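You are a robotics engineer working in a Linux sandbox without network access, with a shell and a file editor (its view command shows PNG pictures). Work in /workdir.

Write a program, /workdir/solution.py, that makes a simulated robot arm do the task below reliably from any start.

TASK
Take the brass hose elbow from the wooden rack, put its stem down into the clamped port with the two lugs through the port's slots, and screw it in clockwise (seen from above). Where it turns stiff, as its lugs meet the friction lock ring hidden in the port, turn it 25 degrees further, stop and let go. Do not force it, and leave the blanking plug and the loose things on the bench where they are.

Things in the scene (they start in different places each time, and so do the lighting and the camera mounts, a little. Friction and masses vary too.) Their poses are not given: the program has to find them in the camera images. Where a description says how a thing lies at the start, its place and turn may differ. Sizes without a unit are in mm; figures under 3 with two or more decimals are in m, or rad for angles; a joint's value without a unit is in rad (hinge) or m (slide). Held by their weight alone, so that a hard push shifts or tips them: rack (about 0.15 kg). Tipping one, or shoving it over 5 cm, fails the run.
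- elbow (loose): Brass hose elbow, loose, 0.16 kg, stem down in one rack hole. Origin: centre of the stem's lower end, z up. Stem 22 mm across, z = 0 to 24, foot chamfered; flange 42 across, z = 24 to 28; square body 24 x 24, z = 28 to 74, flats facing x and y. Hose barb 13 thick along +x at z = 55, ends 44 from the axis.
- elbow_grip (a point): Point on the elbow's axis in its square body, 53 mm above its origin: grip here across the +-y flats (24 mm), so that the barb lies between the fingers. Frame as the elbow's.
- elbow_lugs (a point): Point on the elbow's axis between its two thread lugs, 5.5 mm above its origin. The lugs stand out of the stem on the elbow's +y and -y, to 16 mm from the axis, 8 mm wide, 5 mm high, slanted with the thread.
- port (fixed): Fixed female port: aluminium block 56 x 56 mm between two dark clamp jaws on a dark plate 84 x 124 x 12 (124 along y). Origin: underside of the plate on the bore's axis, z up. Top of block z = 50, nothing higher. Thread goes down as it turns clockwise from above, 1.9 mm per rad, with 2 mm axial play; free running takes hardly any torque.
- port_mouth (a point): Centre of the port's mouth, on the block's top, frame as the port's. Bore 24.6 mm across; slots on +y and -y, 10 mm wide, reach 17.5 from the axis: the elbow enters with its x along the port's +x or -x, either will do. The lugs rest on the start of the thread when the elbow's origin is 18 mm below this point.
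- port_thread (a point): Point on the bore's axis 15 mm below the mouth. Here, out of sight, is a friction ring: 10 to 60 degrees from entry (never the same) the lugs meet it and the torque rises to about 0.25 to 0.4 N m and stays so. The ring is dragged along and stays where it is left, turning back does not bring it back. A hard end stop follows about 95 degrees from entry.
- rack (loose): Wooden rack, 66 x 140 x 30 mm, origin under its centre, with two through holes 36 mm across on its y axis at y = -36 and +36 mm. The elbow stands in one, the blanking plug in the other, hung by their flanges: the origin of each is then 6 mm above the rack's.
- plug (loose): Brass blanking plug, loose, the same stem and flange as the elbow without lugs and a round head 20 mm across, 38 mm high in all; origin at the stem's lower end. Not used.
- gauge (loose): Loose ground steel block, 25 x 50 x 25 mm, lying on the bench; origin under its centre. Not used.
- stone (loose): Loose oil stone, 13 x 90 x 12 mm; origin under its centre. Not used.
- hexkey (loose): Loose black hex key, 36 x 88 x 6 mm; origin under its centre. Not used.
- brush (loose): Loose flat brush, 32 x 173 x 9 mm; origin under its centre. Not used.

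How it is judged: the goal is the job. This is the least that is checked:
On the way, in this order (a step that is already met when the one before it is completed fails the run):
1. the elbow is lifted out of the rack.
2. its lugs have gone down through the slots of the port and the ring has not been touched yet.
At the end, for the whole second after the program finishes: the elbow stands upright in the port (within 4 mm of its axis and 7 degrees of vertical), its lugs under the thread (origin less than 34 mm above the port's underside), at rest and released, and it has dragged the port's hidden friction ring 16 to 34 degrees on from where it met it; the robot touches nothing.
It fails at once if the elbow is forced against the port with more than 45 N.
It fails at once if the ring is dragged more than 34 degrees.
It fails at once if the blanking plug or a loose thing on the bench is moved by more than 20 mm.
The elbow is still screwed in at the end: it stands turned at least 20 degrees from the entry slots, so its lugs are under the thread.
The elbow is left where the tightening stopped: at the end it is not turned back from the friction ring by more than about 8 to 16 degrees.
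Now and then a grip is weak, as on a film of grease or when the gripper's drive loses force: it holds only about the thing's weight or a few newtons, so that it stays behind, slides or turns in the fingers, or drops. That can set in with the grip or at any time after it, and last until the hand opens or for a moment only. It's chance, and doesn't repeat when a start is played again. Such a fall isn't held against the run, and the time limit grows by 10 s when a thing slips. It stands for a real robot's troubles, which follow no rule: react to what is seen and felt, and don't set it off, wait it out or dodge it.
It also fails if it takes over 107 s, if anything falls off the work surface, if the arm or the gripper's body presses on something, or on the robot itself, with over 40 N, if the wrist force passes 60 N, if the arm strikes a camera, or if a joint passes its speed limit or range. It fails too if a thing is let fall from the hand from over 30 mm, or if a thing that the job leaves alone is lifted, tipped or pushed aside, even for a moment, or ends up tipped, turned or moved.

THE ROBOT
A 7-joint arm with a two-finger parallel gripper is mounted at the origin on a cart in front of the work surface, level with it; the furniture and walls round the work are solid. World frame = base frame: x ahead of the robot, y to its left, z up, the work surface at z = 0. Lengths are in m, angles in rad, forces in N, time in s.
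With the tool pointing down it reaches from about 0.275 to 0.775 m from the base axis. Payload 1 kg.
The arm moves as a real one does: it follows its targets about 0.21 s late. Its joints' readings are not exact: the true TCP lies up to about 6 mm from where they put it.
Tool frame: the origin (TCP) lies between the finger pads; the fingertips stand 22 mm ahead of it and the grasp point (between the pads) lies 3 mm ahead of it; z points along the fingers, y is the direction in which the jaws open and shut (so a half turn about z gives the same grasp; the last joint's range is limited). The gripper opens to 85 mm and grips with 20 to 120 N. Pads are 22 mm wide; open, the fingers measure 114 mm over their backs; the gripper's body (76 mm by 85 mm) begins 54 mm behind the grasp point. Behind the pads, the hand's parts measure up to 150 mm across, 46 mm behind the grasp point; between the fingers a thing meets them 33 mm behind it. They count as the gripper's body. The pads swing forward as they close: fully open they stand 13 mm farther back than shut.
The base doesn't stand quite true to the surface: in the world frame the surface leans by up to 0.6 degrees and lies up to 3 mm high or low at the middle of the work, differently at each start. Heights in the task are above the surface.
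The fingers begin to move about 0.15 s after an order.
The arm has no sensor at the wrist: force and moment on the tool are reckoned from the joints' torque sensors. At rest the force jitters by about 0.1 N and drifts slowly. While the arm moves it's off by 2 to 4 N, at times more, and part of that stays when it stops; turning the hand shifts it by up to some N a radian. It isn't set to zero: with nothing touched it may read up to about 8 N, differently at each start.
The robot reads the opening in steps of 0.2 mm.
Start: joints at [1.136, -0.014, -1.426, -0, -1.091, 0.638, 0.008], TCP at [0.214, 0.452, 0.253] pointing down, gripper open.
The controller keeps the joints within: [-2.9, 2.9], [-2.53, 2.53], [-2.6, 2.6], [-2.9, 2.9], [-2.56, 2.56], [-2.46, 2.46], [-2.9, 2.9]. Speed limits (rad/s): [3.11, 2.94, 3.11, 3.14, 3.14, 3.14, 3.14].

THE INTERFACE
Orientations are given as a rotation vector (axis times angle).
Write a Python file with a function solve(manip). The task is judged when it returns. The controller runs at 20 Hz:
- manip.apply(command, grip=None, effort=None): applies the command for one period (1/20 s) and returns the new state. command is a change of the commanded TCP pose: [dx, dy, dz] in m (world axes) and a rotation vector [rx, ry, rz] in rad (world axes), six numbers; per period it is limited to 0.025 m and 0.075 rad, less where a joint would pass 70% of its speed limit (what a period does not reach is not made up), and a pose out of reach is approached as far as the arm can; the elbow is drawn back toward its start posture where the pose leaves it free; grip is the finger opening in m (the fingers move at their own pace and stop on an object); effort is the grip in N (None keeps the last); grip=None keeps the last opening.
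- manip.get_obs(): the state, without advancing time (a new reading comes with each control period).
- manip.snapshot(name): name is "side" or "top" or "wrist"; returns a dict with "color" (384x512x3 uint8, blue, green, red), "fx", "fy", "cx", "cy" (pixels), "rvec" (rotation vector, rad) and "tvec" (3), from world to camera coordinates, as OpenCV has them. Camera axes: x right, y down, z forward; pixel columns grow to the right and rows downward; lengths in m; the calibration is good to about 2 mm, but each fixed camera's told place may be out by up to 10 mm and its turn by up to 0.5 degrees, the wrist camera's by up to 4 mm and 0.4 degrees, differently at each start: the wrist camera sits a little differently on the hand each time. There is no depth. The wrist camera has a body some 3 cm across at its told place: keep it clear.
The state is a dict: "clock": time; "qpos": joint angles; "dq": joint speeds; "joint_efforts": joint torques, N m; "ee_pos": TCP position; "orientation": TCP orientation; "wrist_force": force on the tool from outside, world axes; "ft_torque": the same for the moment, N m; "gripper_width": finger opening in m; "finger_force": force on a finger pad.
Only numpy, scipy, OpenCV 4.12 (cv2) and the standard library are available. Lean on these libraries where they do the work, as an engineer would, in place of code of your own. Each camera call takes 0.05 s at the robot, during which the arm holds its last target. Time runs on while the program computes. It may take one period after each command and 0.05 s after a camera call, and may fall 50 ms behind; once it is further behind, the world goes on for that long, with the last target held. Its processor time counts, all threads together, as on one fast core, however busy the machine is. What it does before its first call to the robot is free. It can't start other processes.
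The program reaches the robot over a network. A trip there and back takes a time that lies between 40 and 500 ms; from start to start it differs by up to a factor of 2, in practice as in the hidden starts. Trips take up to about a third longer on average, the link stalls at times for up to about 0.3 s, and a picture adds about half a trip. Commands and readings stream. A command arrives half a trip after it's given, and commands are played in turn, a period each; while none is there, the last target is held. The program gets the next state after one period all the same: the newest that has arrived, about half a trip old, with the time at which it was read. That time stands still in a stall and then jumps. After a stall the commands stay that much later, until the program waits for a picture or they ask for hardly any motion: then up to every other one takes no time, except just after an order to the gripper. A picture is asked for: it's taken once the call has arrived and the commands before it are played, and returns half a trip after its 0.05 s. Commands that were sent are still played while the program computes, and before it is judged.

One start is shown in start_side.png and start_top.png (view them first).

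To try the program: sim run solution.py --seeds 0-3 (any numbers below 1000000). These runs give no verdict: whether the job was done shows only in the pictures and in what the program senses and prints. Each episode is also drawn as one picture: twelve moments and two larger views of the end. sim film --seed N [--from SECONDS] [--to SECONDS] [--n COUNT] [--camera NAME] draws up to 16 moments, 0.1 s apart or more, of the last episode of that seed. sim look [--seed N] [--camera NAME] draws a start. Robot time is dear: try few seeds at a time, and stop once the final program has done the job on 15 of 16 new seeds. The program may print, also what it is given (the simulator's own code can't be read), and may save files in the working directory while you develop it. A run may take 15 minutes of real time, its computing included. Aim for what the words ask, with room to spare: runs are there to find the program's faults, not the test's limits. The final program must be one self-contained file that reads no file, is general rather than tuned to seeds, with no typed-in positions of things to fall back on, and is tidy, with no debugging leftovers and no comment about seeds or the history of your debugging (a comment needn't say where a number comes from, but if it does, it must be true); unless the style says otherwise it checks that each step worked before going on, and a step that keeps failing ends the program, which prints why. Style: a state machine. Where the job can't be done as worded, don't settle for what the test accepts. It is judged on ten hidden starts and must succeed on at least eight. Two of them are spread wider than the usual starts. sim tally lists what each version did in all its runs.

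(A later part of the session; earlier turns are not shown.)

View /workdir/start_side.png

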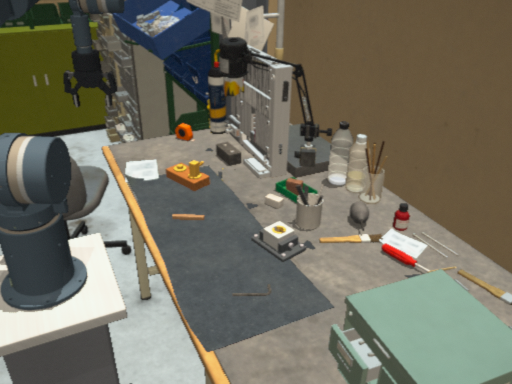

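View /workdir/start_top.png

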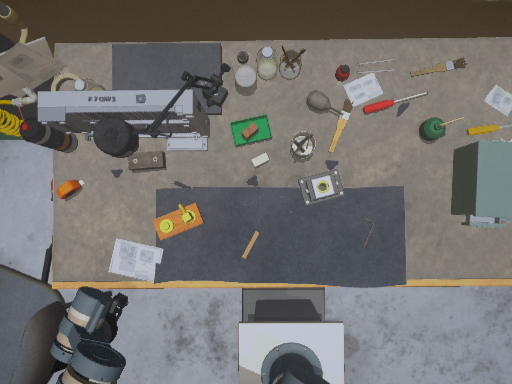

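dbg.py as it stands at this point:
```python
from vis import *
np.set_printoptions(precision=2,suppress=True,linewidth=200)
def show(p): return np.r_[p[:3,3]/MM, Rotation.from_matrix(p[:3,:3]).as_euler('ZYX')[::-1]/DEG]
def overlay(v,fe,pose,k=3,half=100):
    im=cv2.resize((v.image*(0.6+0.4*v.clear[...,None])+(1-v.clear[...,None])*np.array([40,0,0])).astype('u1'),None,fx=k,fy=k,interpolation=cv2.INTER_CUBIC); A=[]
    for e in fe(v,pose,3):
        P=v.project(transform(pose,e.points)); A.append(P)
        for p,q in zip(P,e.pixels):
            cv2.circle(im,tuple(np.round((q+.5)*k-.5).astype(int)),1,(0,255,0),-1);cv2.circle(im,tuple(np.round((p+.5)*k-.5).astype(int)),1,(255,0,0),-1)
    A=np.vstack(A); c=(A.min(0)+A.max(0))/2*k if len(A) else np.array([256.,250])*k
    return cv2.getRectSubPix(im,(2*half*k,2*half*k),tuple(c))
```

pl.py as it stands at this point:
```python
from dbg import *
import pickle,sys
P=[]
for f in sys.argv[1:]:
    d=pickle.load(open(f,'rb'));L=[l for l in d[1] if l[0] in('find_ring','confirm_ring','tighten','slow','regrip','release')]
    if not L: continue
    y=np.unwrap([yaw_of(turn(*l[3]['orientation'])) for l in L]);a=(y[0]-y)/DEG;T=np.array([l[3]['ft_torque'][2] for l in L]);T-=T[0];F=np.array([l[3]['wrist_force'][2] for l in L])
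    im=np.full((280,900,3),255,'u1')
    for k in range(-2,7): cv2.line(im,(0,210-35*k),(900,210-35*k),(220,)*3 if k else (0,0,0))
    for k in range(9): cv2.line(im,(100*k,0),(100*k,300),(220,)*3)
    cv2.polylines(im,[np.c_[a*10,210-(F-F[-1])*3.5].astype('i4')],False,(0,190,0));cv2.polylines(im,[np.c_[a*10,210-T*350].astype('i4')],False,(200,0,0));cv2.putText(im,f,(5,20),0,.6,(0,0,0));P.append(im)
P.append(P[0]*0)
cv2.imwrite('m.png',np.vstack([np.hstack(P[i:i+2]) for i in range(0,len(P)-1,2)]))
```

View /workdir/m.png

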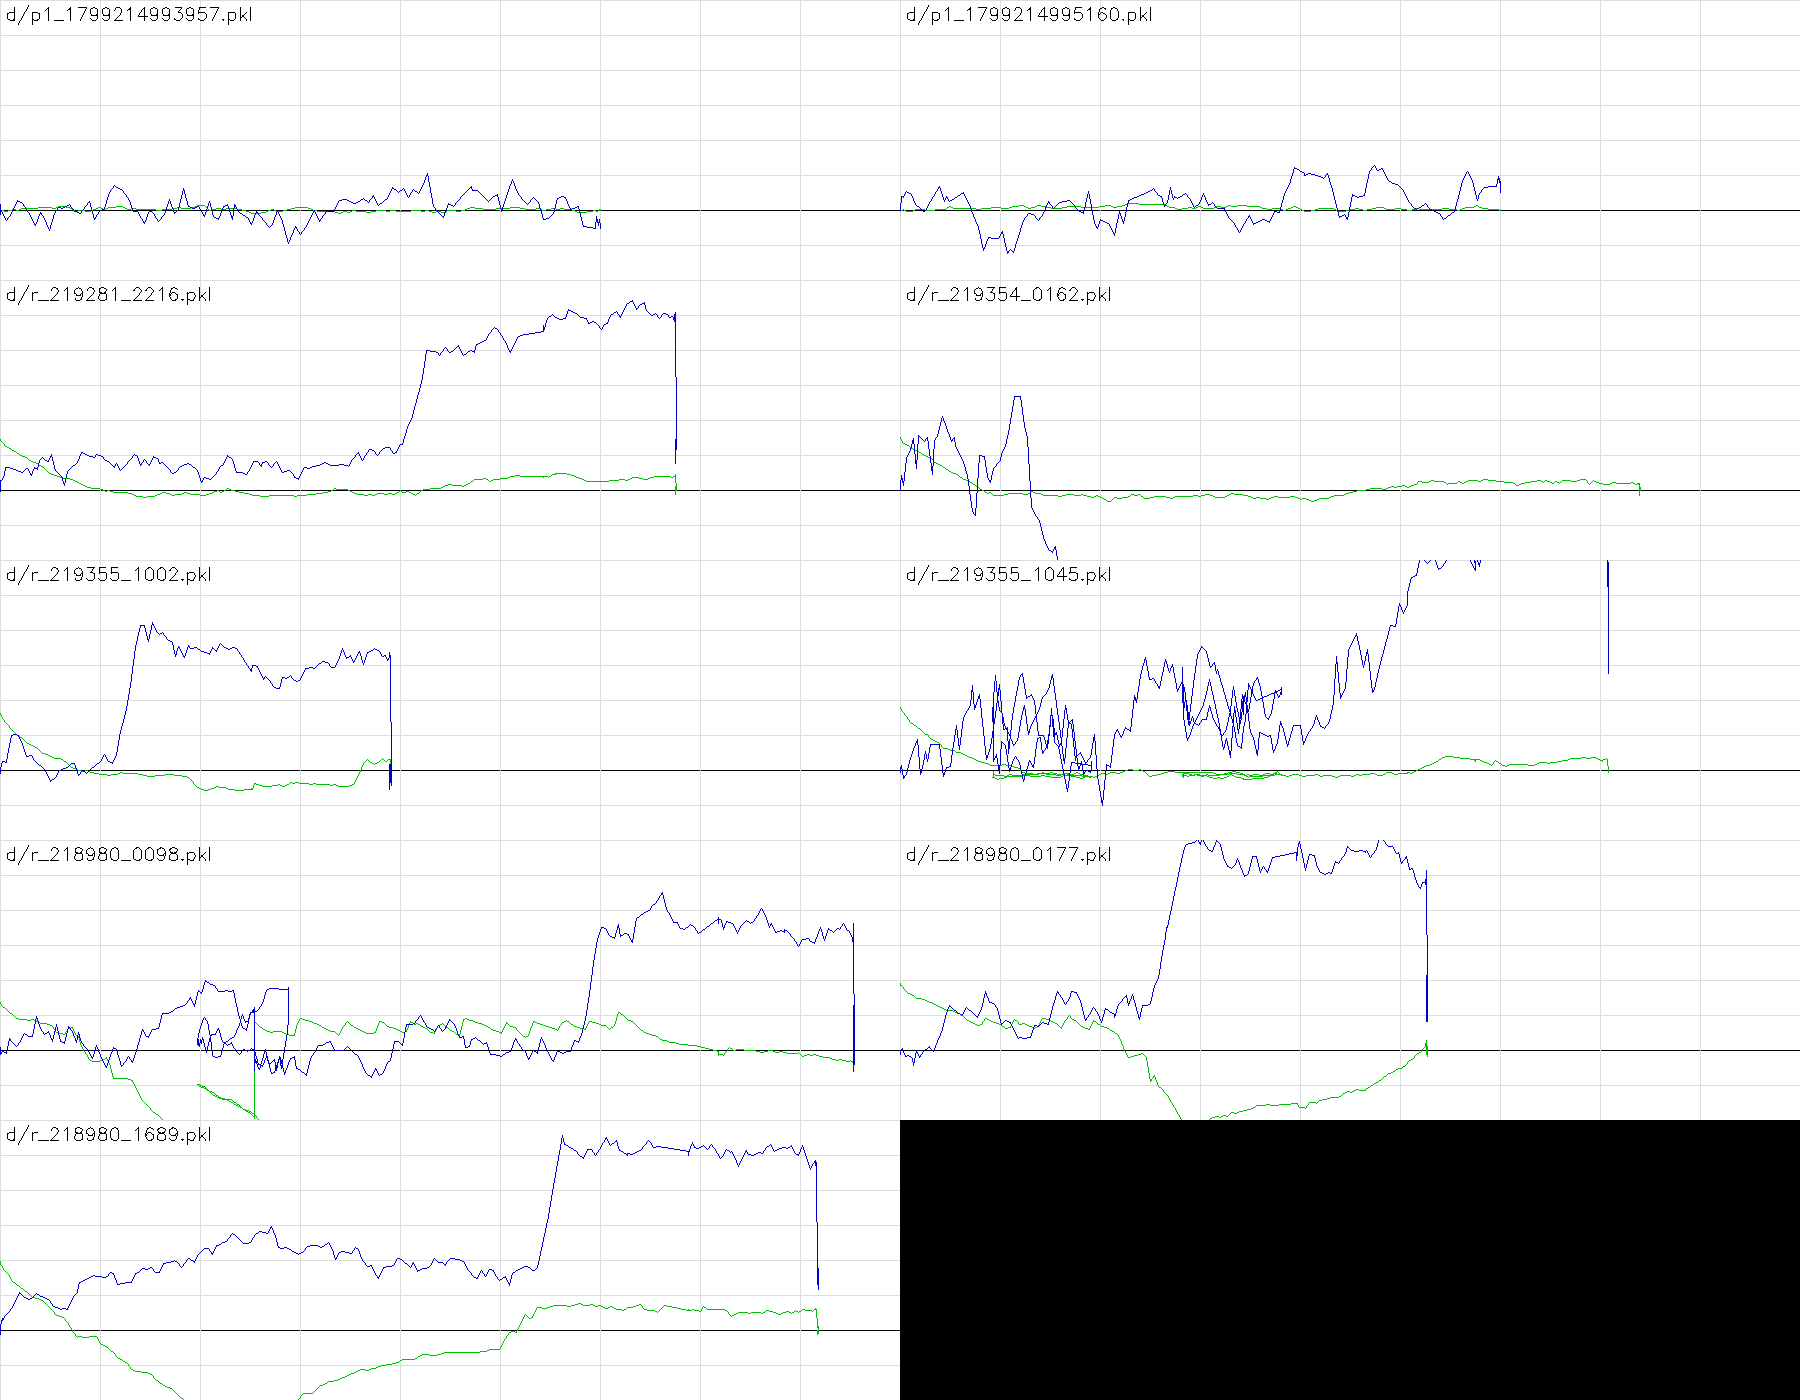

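```bash
cd /workdir; cat > pl.py <<'E'
from dbg import *
import pickle,sys
P=[]
for f in sys.argv[1:]:
    d=pickle.load(open(f,'rb'));L=[l[3] for l in d[1] if l[0] in('find_ring','confirm_ring','tighten','slow','regrip','release')]
    if not L: continue
    g=lambda k:np.array([o[k] for o in L]);t=g('clock');t0=t[0];t=(t-t0)*1800/max(t[-1]-t0,15);y=np.unwrap([yaw_of(turn(*o['orientation'])) for o in L])
    im=np.full((360,1800,3),255,'u1')
    for k in range(-6,7): cv2.line(im,(0,180-30*k),(1800,180-30*k),(220,)*3 if k else (0,0,0))
    def p(v,s,c,o=180): cv2.polylines(im,[np.c_[t,np.clip(o-(v-np.median(v))*s,0,359)].astype('i4')],False,c)
    p(g('ft_torque')[:,2],300,(200,0,0));p(g('wrist_force')[:,2],6,(0,170,0));p(g('finger_force'),60,(0,0,220),100);p(g('joint_efforts')[:,6]-g('ft_torque')[:,2],600,(200,0,200),300);p(-y/DEG,3,(0,0,0));p(g('dq')[:,6],2000,(0,160,220),40)
    cv2.putText(im,f,(5,20),0,.6,(0,0,0));P.append(im)
cv2.imwrite('m.png',np.vstack(P))
E
python3 pl.py d/r_2192* d/r_2193* d/r_218980_0177*
cat > t.py <<'E'
from dbg import *
import pickle,glob
np.set_printoptions(precision=3)
for f in sorted(glob.glob('d/r_2189*')+glob.glob('d/r_219*')):
    LL=pickle.load(open(f,'rb'))[1];L=[l[3] for l in LL];g=lambda k:np.array([o[k] for o in L]);t=g('clock');T=g('ft_torque')[:,2];v=np.linalg.norm(np.diff(g('qpos'),axis=0),axis=1)/np.maximum(np.diff(t),1e-3);ok=(abs(np.diff(t)-.05)<.02);dT=np.diff(T)
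    B=[0,.002,.005,.01,.02,.05,.1,.2,.5,3]
    print(f,np.array([1.48*np.median(abs(dT[ok&(v>=a)&(v<b)])) for a,b in zip(B,B[1:])]))
    m=np.array([l[0] in('find_ring','tighten','confirm_ring') for l in LL])[1:]&ok&(v>.1);X=np.diff(g('joint_efforts'),axis=0)[m];W=np.diff(np.c_[g('wrist_force'),g('ft_torque')],axis=0)[m]
    print('    ',np.corrcoef(np.c_[X,dT[m]].T)[-1],X.std(0),np.corrcoef(W.T)[-1],(W[:,5]-W[:,:5]@np.linalg.lstsq(W[:,:5],W[:,5])[0]).std()/W[:,5].std())
E
python3 t.py
```

View /workdir/m.png

```text
d/r_218980_0098.pkl [0.005 0.009 0.016 0.026 0.024 0.033 0.024 0.052 0.06 ]
     [-0.644 -0.007 -0.133 -0.558 -0.107  0.086  0.772  1.   ] [0.258 0.581 0.31  0.117 0.12  0.077 0.031] [ 0.326  0.602  0.027  0.015 -0.133  1.   ] 0.5787684269099466
d/r_218980_0177.pkl [0.005 0.009 0.014 0.016 0.028 0.032 0.028 0.042 0.061]
     [ 0.342 -0.177 -0.017 -0.128 -0.712  0.633  0.756  1.   ] [0.182 0.542 0.299 0.114 0.117 0.066 0.031] [ 0.51  -0.684 -0.018 -0.187 -0.093  1.   ] 0.42579642828144026
d/r_218980_1689.pkl [0.005 0.005 0.011 0.008 0.02  0.022 0.016 0.018 0.031]
     [-0.318  0.075 -0.199 -0.259 -0.416  0.399  0.718  1.   ] [0.277 0.655 0.41  0.122 0.155 0.107 0.025] [ 0.482  0.372 -0.009  0.153 -0.26   1.   ] 0.7130456613717409
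d/r_218980_2216.pkl [0.006 0.006 0.009 0.012 0.02  0.023 0.03  0.024 0.034]
     [nan nan nan nan nan nan nan nan] [nan nan nan nan nan nan nan] [nan nan nan nan nan nan] nan
d/r_219281_2216.pkl [0.005 0.01  0.01  0.01  0.018 0.022 0.019 0.041 0.031]
     [-0.537  0.001  0.019 -0.474  0.261 -0.306  0.736  1.   ] [0.194 0.336 0.378 0.142 0.168 0.128 0.026] [-0.257  0.63   0.121  0.633  0.23   1.   ] 0.741678837763947
d/r_219354_0162.pkl [0.007 0.02  0.025 0.041 0.077 0.066 0.072 0.125 0.144]
     [-0.269 -0.144  0.505  0.152  0.817 -0.889  0.957  1.   ] [0.195 0.608 0.335 0.179 0.185 0.152 0.071] [-0.82   0.082  0.009  0.084  0.826  1.   ] 0.5189869498100108
d/r_219355_1002.pkl [0.005 0.009 0.014 0.011 0.025 0.011 0.023 0.035 0.058]
     [-0.529 -0.21   0.345 -0.772  0.079 -0.186  0.79   1.   ] [0.194 0.589 0.353 0.118 0.161 0.103 0.032] [-0.119  0.623  0.027  0.426  0.021  1.   ] 0.6302843664611641
d/r_219355_1045.pkl [0.006 0.023 0.028 0.033 0.045 0.038 0.058 0.105 0.156]
     [ 0.363  0.08   0.     0.61  -0.325  0.294  0.95   1.   ] [0.239 0.524 0.38  0.181 0.149 0.122 0.059] [ 0.187 -0.89  -0.085 -0.811 -0.177  1.   ] 0.41013710536072223
numpy/lib/_function_base_impl.py:571: RuntimeWarning: Mean of empty slice.
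  avg = a.mean(axis, **keepdims_kw)
numpy/_core/_methods.py:136: RuntimeWarning: invalid value encountered in divide
  ret = um.true_divide(
numpy/lib/_function_base_impl.py:3057: RuntimeWarning: Degrees of freedom <= 0 for slice
  c = cov(x, y, rowvar, dtype=dtype)
numpy/lib/_function_base_impl.py:2914: RuntimeWarning: divide by zero encountered in divide
  c *= np.true_divide(1, fact)
numpy/lib/_function_base_impl.py:2914: RuntimeWarning: invalid value encountered in multiply
  c *= np.true_divide(1, fact)
numpy/_core/_methods.py:222: RuntimeWarning: Degrees of freedom <= 0 for slice
  ret = _var(a, axis=axis, dtype=dtype, out=out, ddof=ddof,
numpy/_core/_methods.py:180: RuntimeWarning: invalid value encountered in divide
  arrmean = um.true_divide(arrmean, div, out=arrmean,
numpy/_core/_methods.py:211: RuntimeWarning: invalid value encountered in divide
  ret = um.true_divide(
numpy/_core/_methods.py:214: RuntimeWarning: invalid value encountered in scalar divide
  ret = ret.dtype.type(ret / rcount)
```

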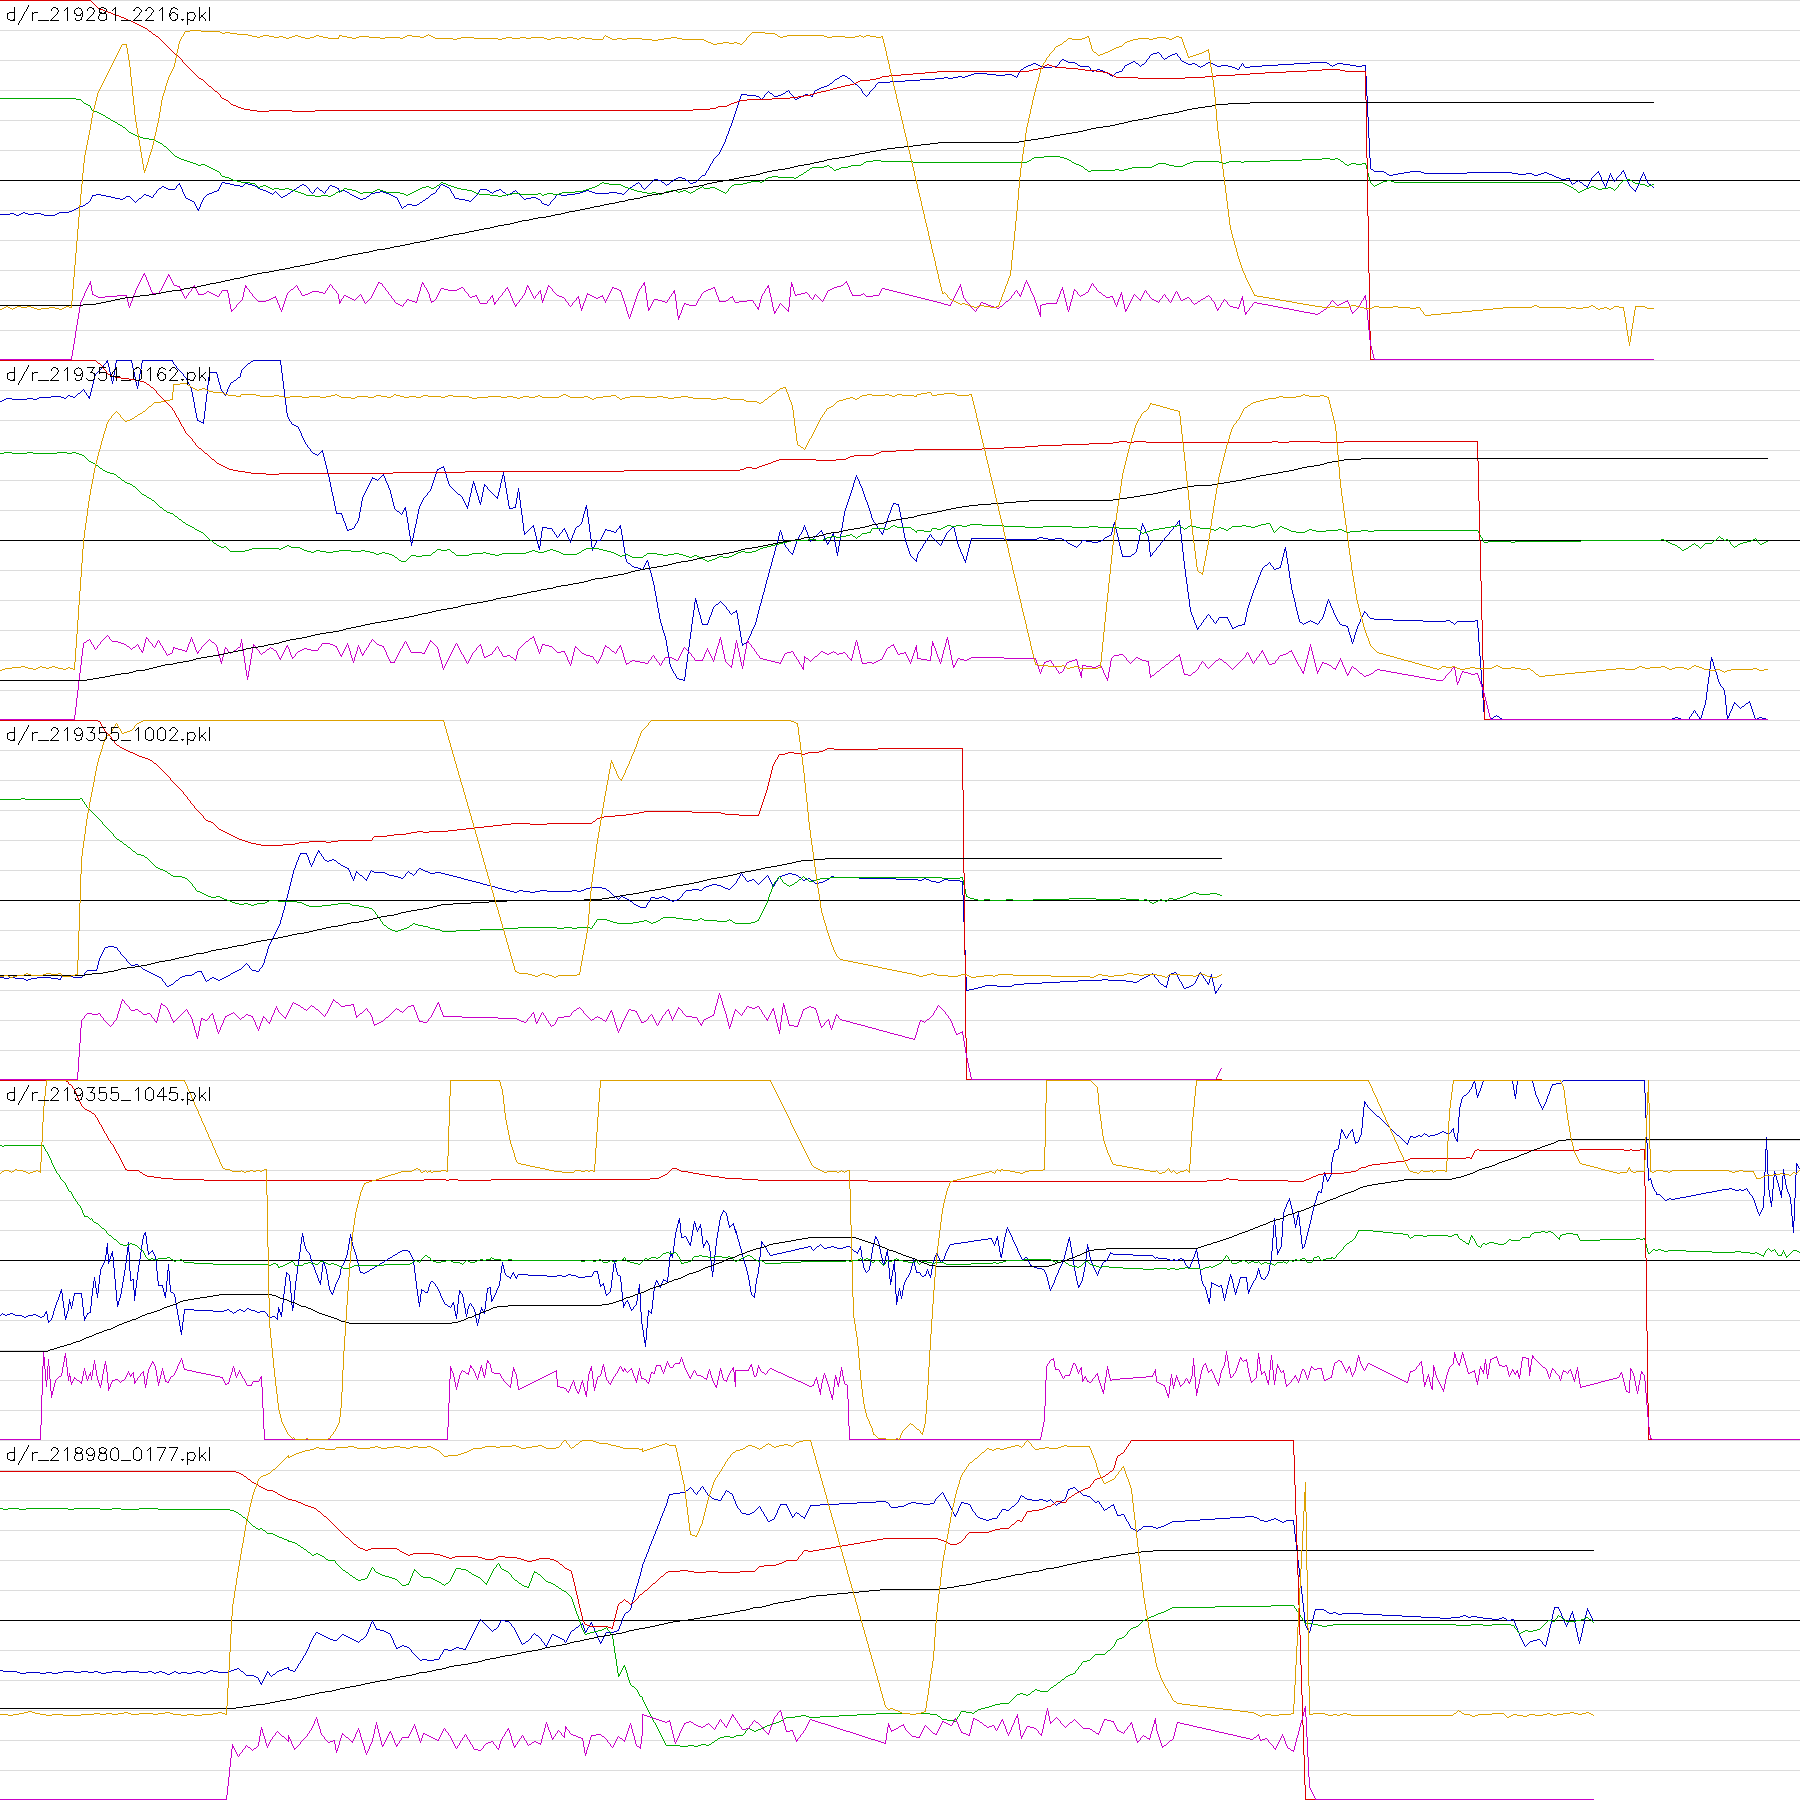

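```bash
cd /workdir; cat > t.py <<'E'
from dbg import *
import pickle,glob
np.set_printoptions(precision=3)
P=[]
for f in sorted(glob.glob('d/r_218980_01*')+glob.glob('d/r_219*')):
    LL=pickle.load(open(f,'rb'))[1];L=[l[3] for l in LL];g=lambda k:np.array([o[k] for o in L]);t=g('clock');tag=np.array([l[0] for l in LL])
    W=np.c_[g('wrist_force'),g('ft_torque')];D=np.diff(W,axis=0);print(f)
    for n in (['measure_port'],['find_in_rack'],['carry','align'],['insert'],['find_ring']):
        m=np.isin(tag,n)[1:]&(np.diff(t)<.08)&(np.diff(t)>.02)&(abs(D[:,2])<3);A=np.linalg.lstsq(D[m,:3],D[m,3:])[0]
        print('%14s'%n[0],*A.T,D[m].std(0),(D[m,3:]-D[m,:3]@A).std(0))
    for n in('grasp','release'):
        i=np.flatnonzero((tag==n)[1:]&(abs(np.diff(g('finger_force')))>20))[0];print('   ',n,W[i+3]-W[i-1])
    m=np.isin(tag,['find_ring','tighten','confirm_ring']);y=np.unwrap([yaw_of(turn(*o)) for o in g('orientation')[m]]);x=np.linspace(0,1800,m.sum())
    im=np.full((360,1800,3),255,'u1')
    for k in range(-6,7): cv2.line(im,(0,180-30*k),(1800,180-30*k),(220,)*3 if k else (0,0,0))
    def p(v,s,c,o=180,w=1): cv2.polylines(im,[np.c_[x,np.clip(o-(v-np.median(v))*s,0,359)].astype('i4')],False,c,w)
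    p(W[m,5],150,(200,0,0));p(W[m,0],30,(0,0,220));p(W[m,1],30,(0,170,0));p(W[m,5]-W[m,:2]@A[:2,2],150,(0,0,0),w=2);P.append(im)
cv2.imwrite('m.png',np.vstack(P))
E
python3 t.py
```

View /workdir/m.png

```text
d/r_218980_0177.pkl
  measure_port [-0.001 -0.041 -0.053] [ 0.037  0.001 -0.022] [0.044 0.023 0.001] [0.687 0.686 0.625 0.047 0.042 0.047] [0.015 0.031 0.033]
  find_in_rack [ 0.002 -0.043 -0.017] [0.038 0.002 0.054] [ 0.015 -0.073 -0.001] [0.589 0.765 0.691 0.042 0.047 0.059] [0.018 0.018 0.013]
         carry [ 0.002 -0.041 -0.033] [0.041 0.004 0.049] [ 0.041 -0.044  0.002] [0.47  0.506 0.491 0.03  0.039 0.033] [0.014 0.022 0.016]
        insert [-0.042 -0.01  -0.01 ] [-0.079  0.063 -0.006] [ 0.03  -0.005  0.001] [0.297 0.221 0.461 0.022 0.049 0.017] [0.018 0.04  0.014]
     find_ring [-0.024  0.054 -0.008] [-0.07  -0.015  0.022] [ 0.034 -0.039  0.002] [0.351 0.363 0.715 0.051 0.057 0.024] [0.045 0.048 0.013]
    grasp [-2.136 -0.909 12.223 -0.103  0.511  0.027]
    release [-0.294 -0.811 -3.16   0.024 -0.009 -0.297]
d/r_219281_2216.pkl
  measure_port [-0.001  0.163  0.032] [-0.157  0.001  0.009] [-0.035  0.001  0.002] [0.643 0.692 0.541 0.118 0.104 0.031] [0.019 0.023 0.021]
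  find_in_rack [0.001 0.163 0.032] [-0.165  0.004 -0.032] [-0.023  0.036  0.002] [0.617 0.543 0.726 0.1   0.108 0.03 ] [0.024 0.023 0.018]
         carry [-0.006  0.163  0.032] [-0.167  0.002 -0.03 ] [-0.039  0.031 -0.001] [0.507 0.629 0.599 0.108 0.089 0.031] [0.016 0.017 0.009]
        insert [0.002 0.17  0.01 ] [-0.168 -0.004 -0.002] [-0.029  0.033 -0.009] [0.208 0.171 0.31  0.031 0.037 0.01 ] [0.01  0.013 0.007]
     find_ring [-0.003  0.16   0.014] [-0.171  0.008 -0.031] [-0.014  0.032  0.001] [0.358 0.293 0.384 0.049 0.065 0.017] [0.012 0.018 0.013]
    grasp [-1.39  -0.274 11.24  -0.094  0.299 -0.031]
    release [-1.388 -2.041 -2.897 -0.442  0.318 -0.351]
d/r_219354_0162.pkl
  measure_port [-0.005  0.292  0.056] [-0.295  0.019  0.157] [-0.069 -0.12  -0.018] [0.728 0.552 0.707 0.177 0.253 0.124] [0.067 0.078 0.091]
  find_in_rack [-0.018  0.259  0.193] [-0.282  0.001 -0.029] [-0.171  0.047  0.017] [0.726 0.563 0.411 0.186 0.212 0.135] [0.051 0.047 0.047]
         carry [0.006 0.307 0.192] [-0.274  0.022  0.004] [-0.193  0.004  0.002] [0.516 0.575 0.62  0.203 0.144 0.105] [0.043 0.039 0.038]
        insert [0.033 0.284 0.019] [-0.254 -0.012  0.004] [-0.134 -0.063 -0.024] [0.197 0.186 0.501 0.066 0.055 0.03 ] [0.037 0.022 0.017]
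     find_ring [0.023 0.289 0.1  ] [-0.281 -0.014 -0.014] [-0.152 -0.009 -0.018] [0.34  0.291 0.417 0.107 0.098 0.063] [0.047 0.025 0.037]
    grasp [-1.645 -0.235 10.916 -0.157  0.307 -0.026]
    release [-0.12  -4.188 -1.793 -0.907  0.057 -0.312]
d/r_219355_1002.pkl
  measure_port [-0.003  0.113  0.055] [-0.112  0.006 -0.008] [-0.053  0.008  0.004] [0.824 0.625 0.579 0.077 0.095 0.051] [0.02  0.021 0.027]
  find_in_rack [-0.009  0.114 -0.006] [-0.103  0.005 -0.062] [-0.002  0.053  0.004] [0.504 0.678 0.535 0.079 0.07  0.041] [0.017 0.015 0.017]
         carry [0.    0.11  0.027] [-0.108  0.006 -0.054] [-0.031  0.059  0.001] [0.612 0.525 0.538 0.058 0.07  0.035] [0.012 0.014 0.008]
        insert [0.009 0.115 0.012] [-0.125  0.008  0.01 ] [-0.023  0.047 -0.008] [0.214 0.172 0.449 0.023 0.033 0.012] [0.009 0.016 0.007]
     find_ring [-0.006  0.151  0.004] [-0.162  0.004  0.004] [-0.004  0.043 -0.002] [0.348 0.336 0.498 0.056 0.063 0.026] [0.023 0.03  0.022]
    grasp [-1.781 -1.48  12.033 -0.166  0.351 -0.026]
    release [ 1.203 -3.566 -3.717 -0.791 -0.224 -0.356]
d/r_219355_1045.pkl
  measure_port [ 0.012  0.147 -0.135] [-0.141  0.008 -0.006] [ 0.151  0.012 -0.01 ] [0.607 0.669 0.608 0.135 0.102 0.116] [0.04  0.055 0.07 ]
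  find_in_rack [ 0.052  0.17  -0.095] [-0.114  0.018  0.11 ] [ 0.055 -0.15  -0.05 ] [0.642 0.599 0.661 0.125 0.099 0.116] [0.04  0.029 0.051]
         carry [ 0.009  0.135 -0.15 ] [-0.146  0.005  0.047] [ 0.146 -0.045 -0.016] [0.473 0.507 0.604 0.128 0.087 0.079] [0.024 0.03  0.029]
        insert [-0.004  0.139 -0.086] [-0.142 -0.004  0.079] [ 0.114 -0.106  0.018] [0.205 0.195 0.213 0.036 0.037 0.033] [0.015 0.013 0.013]
     find_ring [-0.011  0.148 -0.019] [-0.132 -0.003  0.089] [ 0.037 -0.152  0.004] [0.311 0.29  0.398 0.047 0.069 0.051] [0.02  0.031 0.023]
    grasp [-1.353 -1.242 11.359 -0.097  0.304 -0.038]
    release [-0.68  -0.259 -1.667 -0.073  0.122 -0.378]
```

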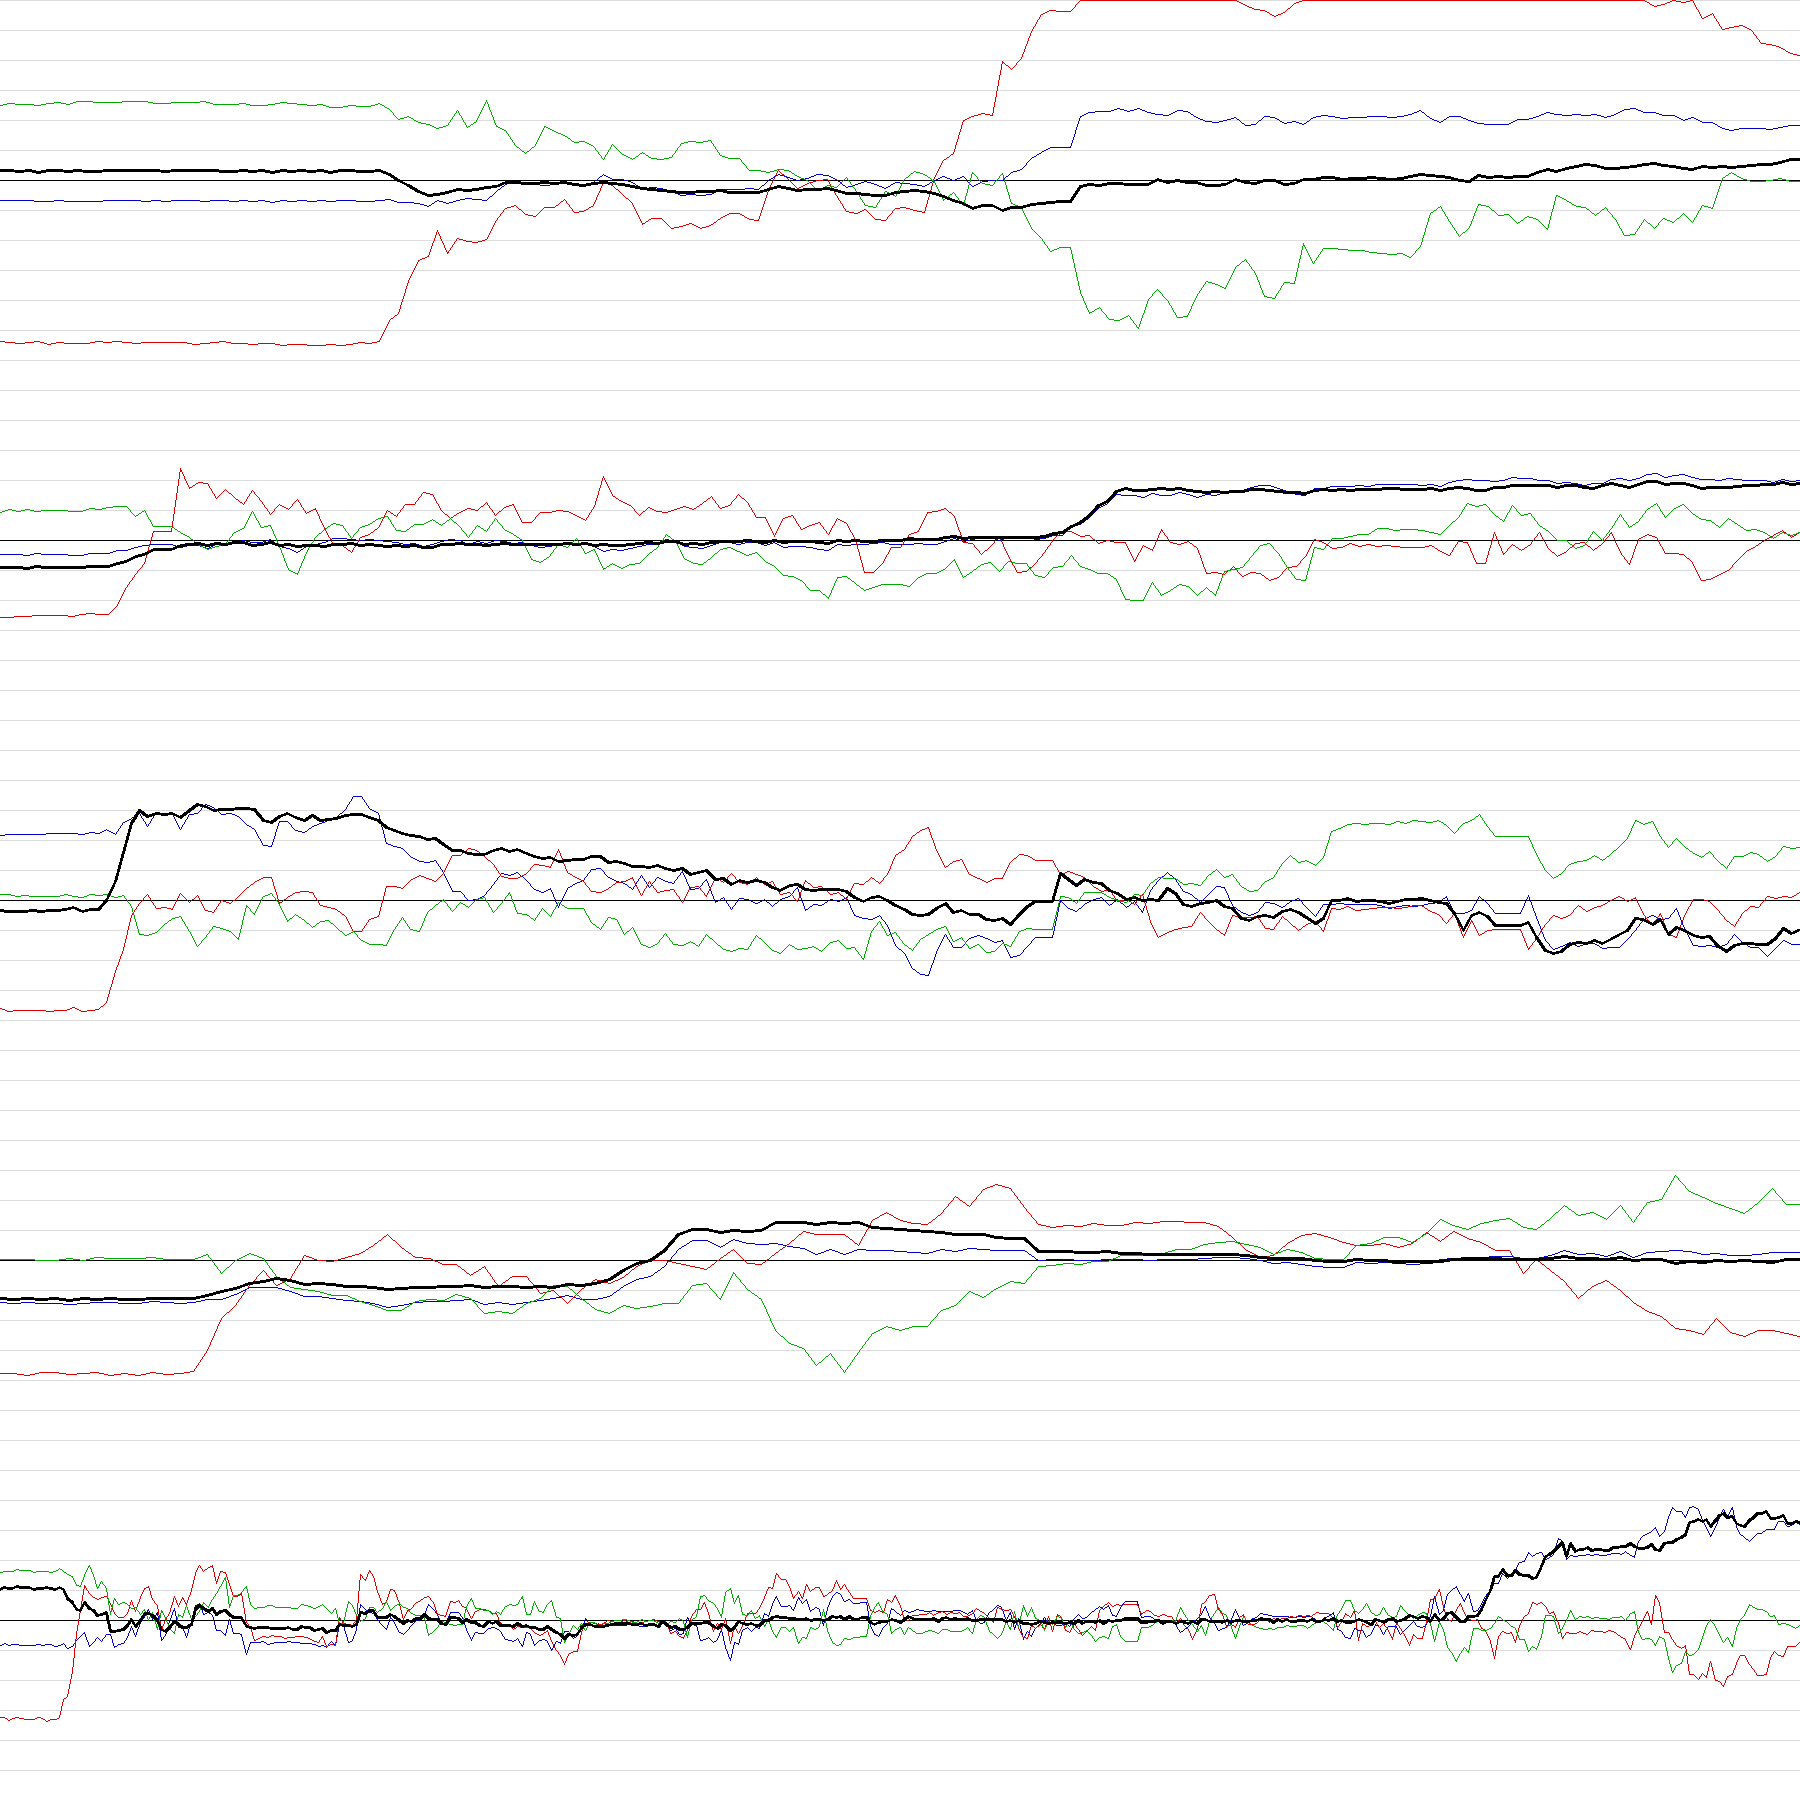

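```bash
cd /workdir; cat > t.py <<'E'
from dbg import *
import pickle,glob
np.set_printoptions(precision=3)
P=[];X=lambda v:np.cross(np.eye(3),v)
for f in sorted(glob.glob('d/r_218980_[01]*')+glob.glob('d/r_219*')):
    LL=pickle.load(open(f,'rb'))[1];L=[l[3] for l in LL];g=lambda k:np.array([o[k] for o in L]);t=g('clock');tag=np.array([l[0] for l in LL])
    F,T=g('wrist_force'),g('ft_torque');R=Rotation.from_rotvec(g('orientation')).as_matrix()
    m=np.isin(tag,['measure_port','find_in_rack'])
    A=np.vstack([np.c_[-X(a)@r,np.eye(3)] for a,r in zip(F[m],R[m])]);x=np.linalg.lstsq(A,T[m].ravel())[0];print(f,x,(T[m].ravel()-A@x).reshape(-1,3).std(0));r=x[:3]
    m=np.isin(tag,['find_ring','tighten','confirm_ring']);y=np.unwrap([yaw_of(o) for o in R[m]]);xx=(y[0]-y)/DEG*20
    W=np.c_[np.einsum('nij,ni->nj',R[m],F[m]),np.einsum('nij,ni->nj',R[m],T[m]-x[3:])]
    E=np.r_[np.eye(3),X(r)]*2.;C=np.r_[np.eye(3),X([0,0,.21])]*[2,2,6];S=E@E.T+C@C.T+np.diag([.05,.05,.05,.04,.04,.01])**2
    w=np.linalg.solve(S,np.eye(6)[5]);print('   sd',w[5]**-.5,w/w[5]);w/=w[5]
    im=np.full((270,1800,3),255,'u1')
    for k in range(-6,7): cv2.line(im,(0,180-25*k),(1800,180-25*k),(220,)*3 if k else (0,0,0))
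    for k in range(9): cv2.line(im,(200*k,0),(200*k,300),(220,)*3)
    def p(v,s,c,w=1): cv2.polylines(im,[np.c_[xx,np.clip(180-v*s,0,269)].astype('i4')],False,c,w)
    Z=W[:,3:]-np.cross(r,W[:,:3])
    p(-W[:,5]+W[0,5],250,(200,0,0));p(-Z[:,2],250,(0,0,220));p(-W@w,250,(0,0,0),2);P.append(im)
cv2.imwrite('m.png',np.vstack(P))
E
python3 t.py
```

View /workdir/m.png

```text
d/r_218980_0098.pkl [ 0.079  0.024  0.025  0.004  0.003 -0.004] [0.012 0.012 0.015]
   sd 0.02074697186016017 [ 0.027 -0.088  0.    -0.415 -0.127  1.   ]
d/r_218980_0177.pkl [-0.008  0.077 -0.035  0.011 -0.004 -0.001] [0.024 0.015 0.014]
   sd 0.01645121222937388 [ 0.066  0.007  0.     0.033 -0.312  1.   ]
d/r_218980_1689.pkl [ 0.039  0.01   0.064  0.003  0.003 -0.003] [0.007 0.007 0.009]
   sd 0.014968418869453904 [ 0.014 -0.055  0.    -0.256 -0.064  1.   ]
d/r_219281_2216.pkl [ 0.01  -0.045  0.163  0.01  -0.006  0.002] [0.023 0.017 0.007]
   sd 0.03614303229180886 [-0.153 -0.034  0.    -0.154  0.697  1.   ]
d/r_219354_0162.pkl [-0.109 -0.167  0.292 -0.071 -0.027  0.014] [0.072 0.042 0.037]
   sd 0.09517386230188402 [ 0.369 -0.242 -0.    -1.18  -1.804  1.   ]
d/r_219355_1002.pkl [ 0.053 -0.043  0.111 -0.01  -0.001  0.004] [0.016 0.011 0.012]
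   sd 0.029278831498141002 [-0.086 -0.107  0.    -0.497  0.4    1.   ]
d/r_219355_1045.pkl [-0.102  0.136  0.144  0.019  0.007 -0.014] [0.025 0.016 0.02 ]
   sd 0.09764939194152981 [ 0.371  0.279 -0.     1.292 -1.717  1.   ]
```

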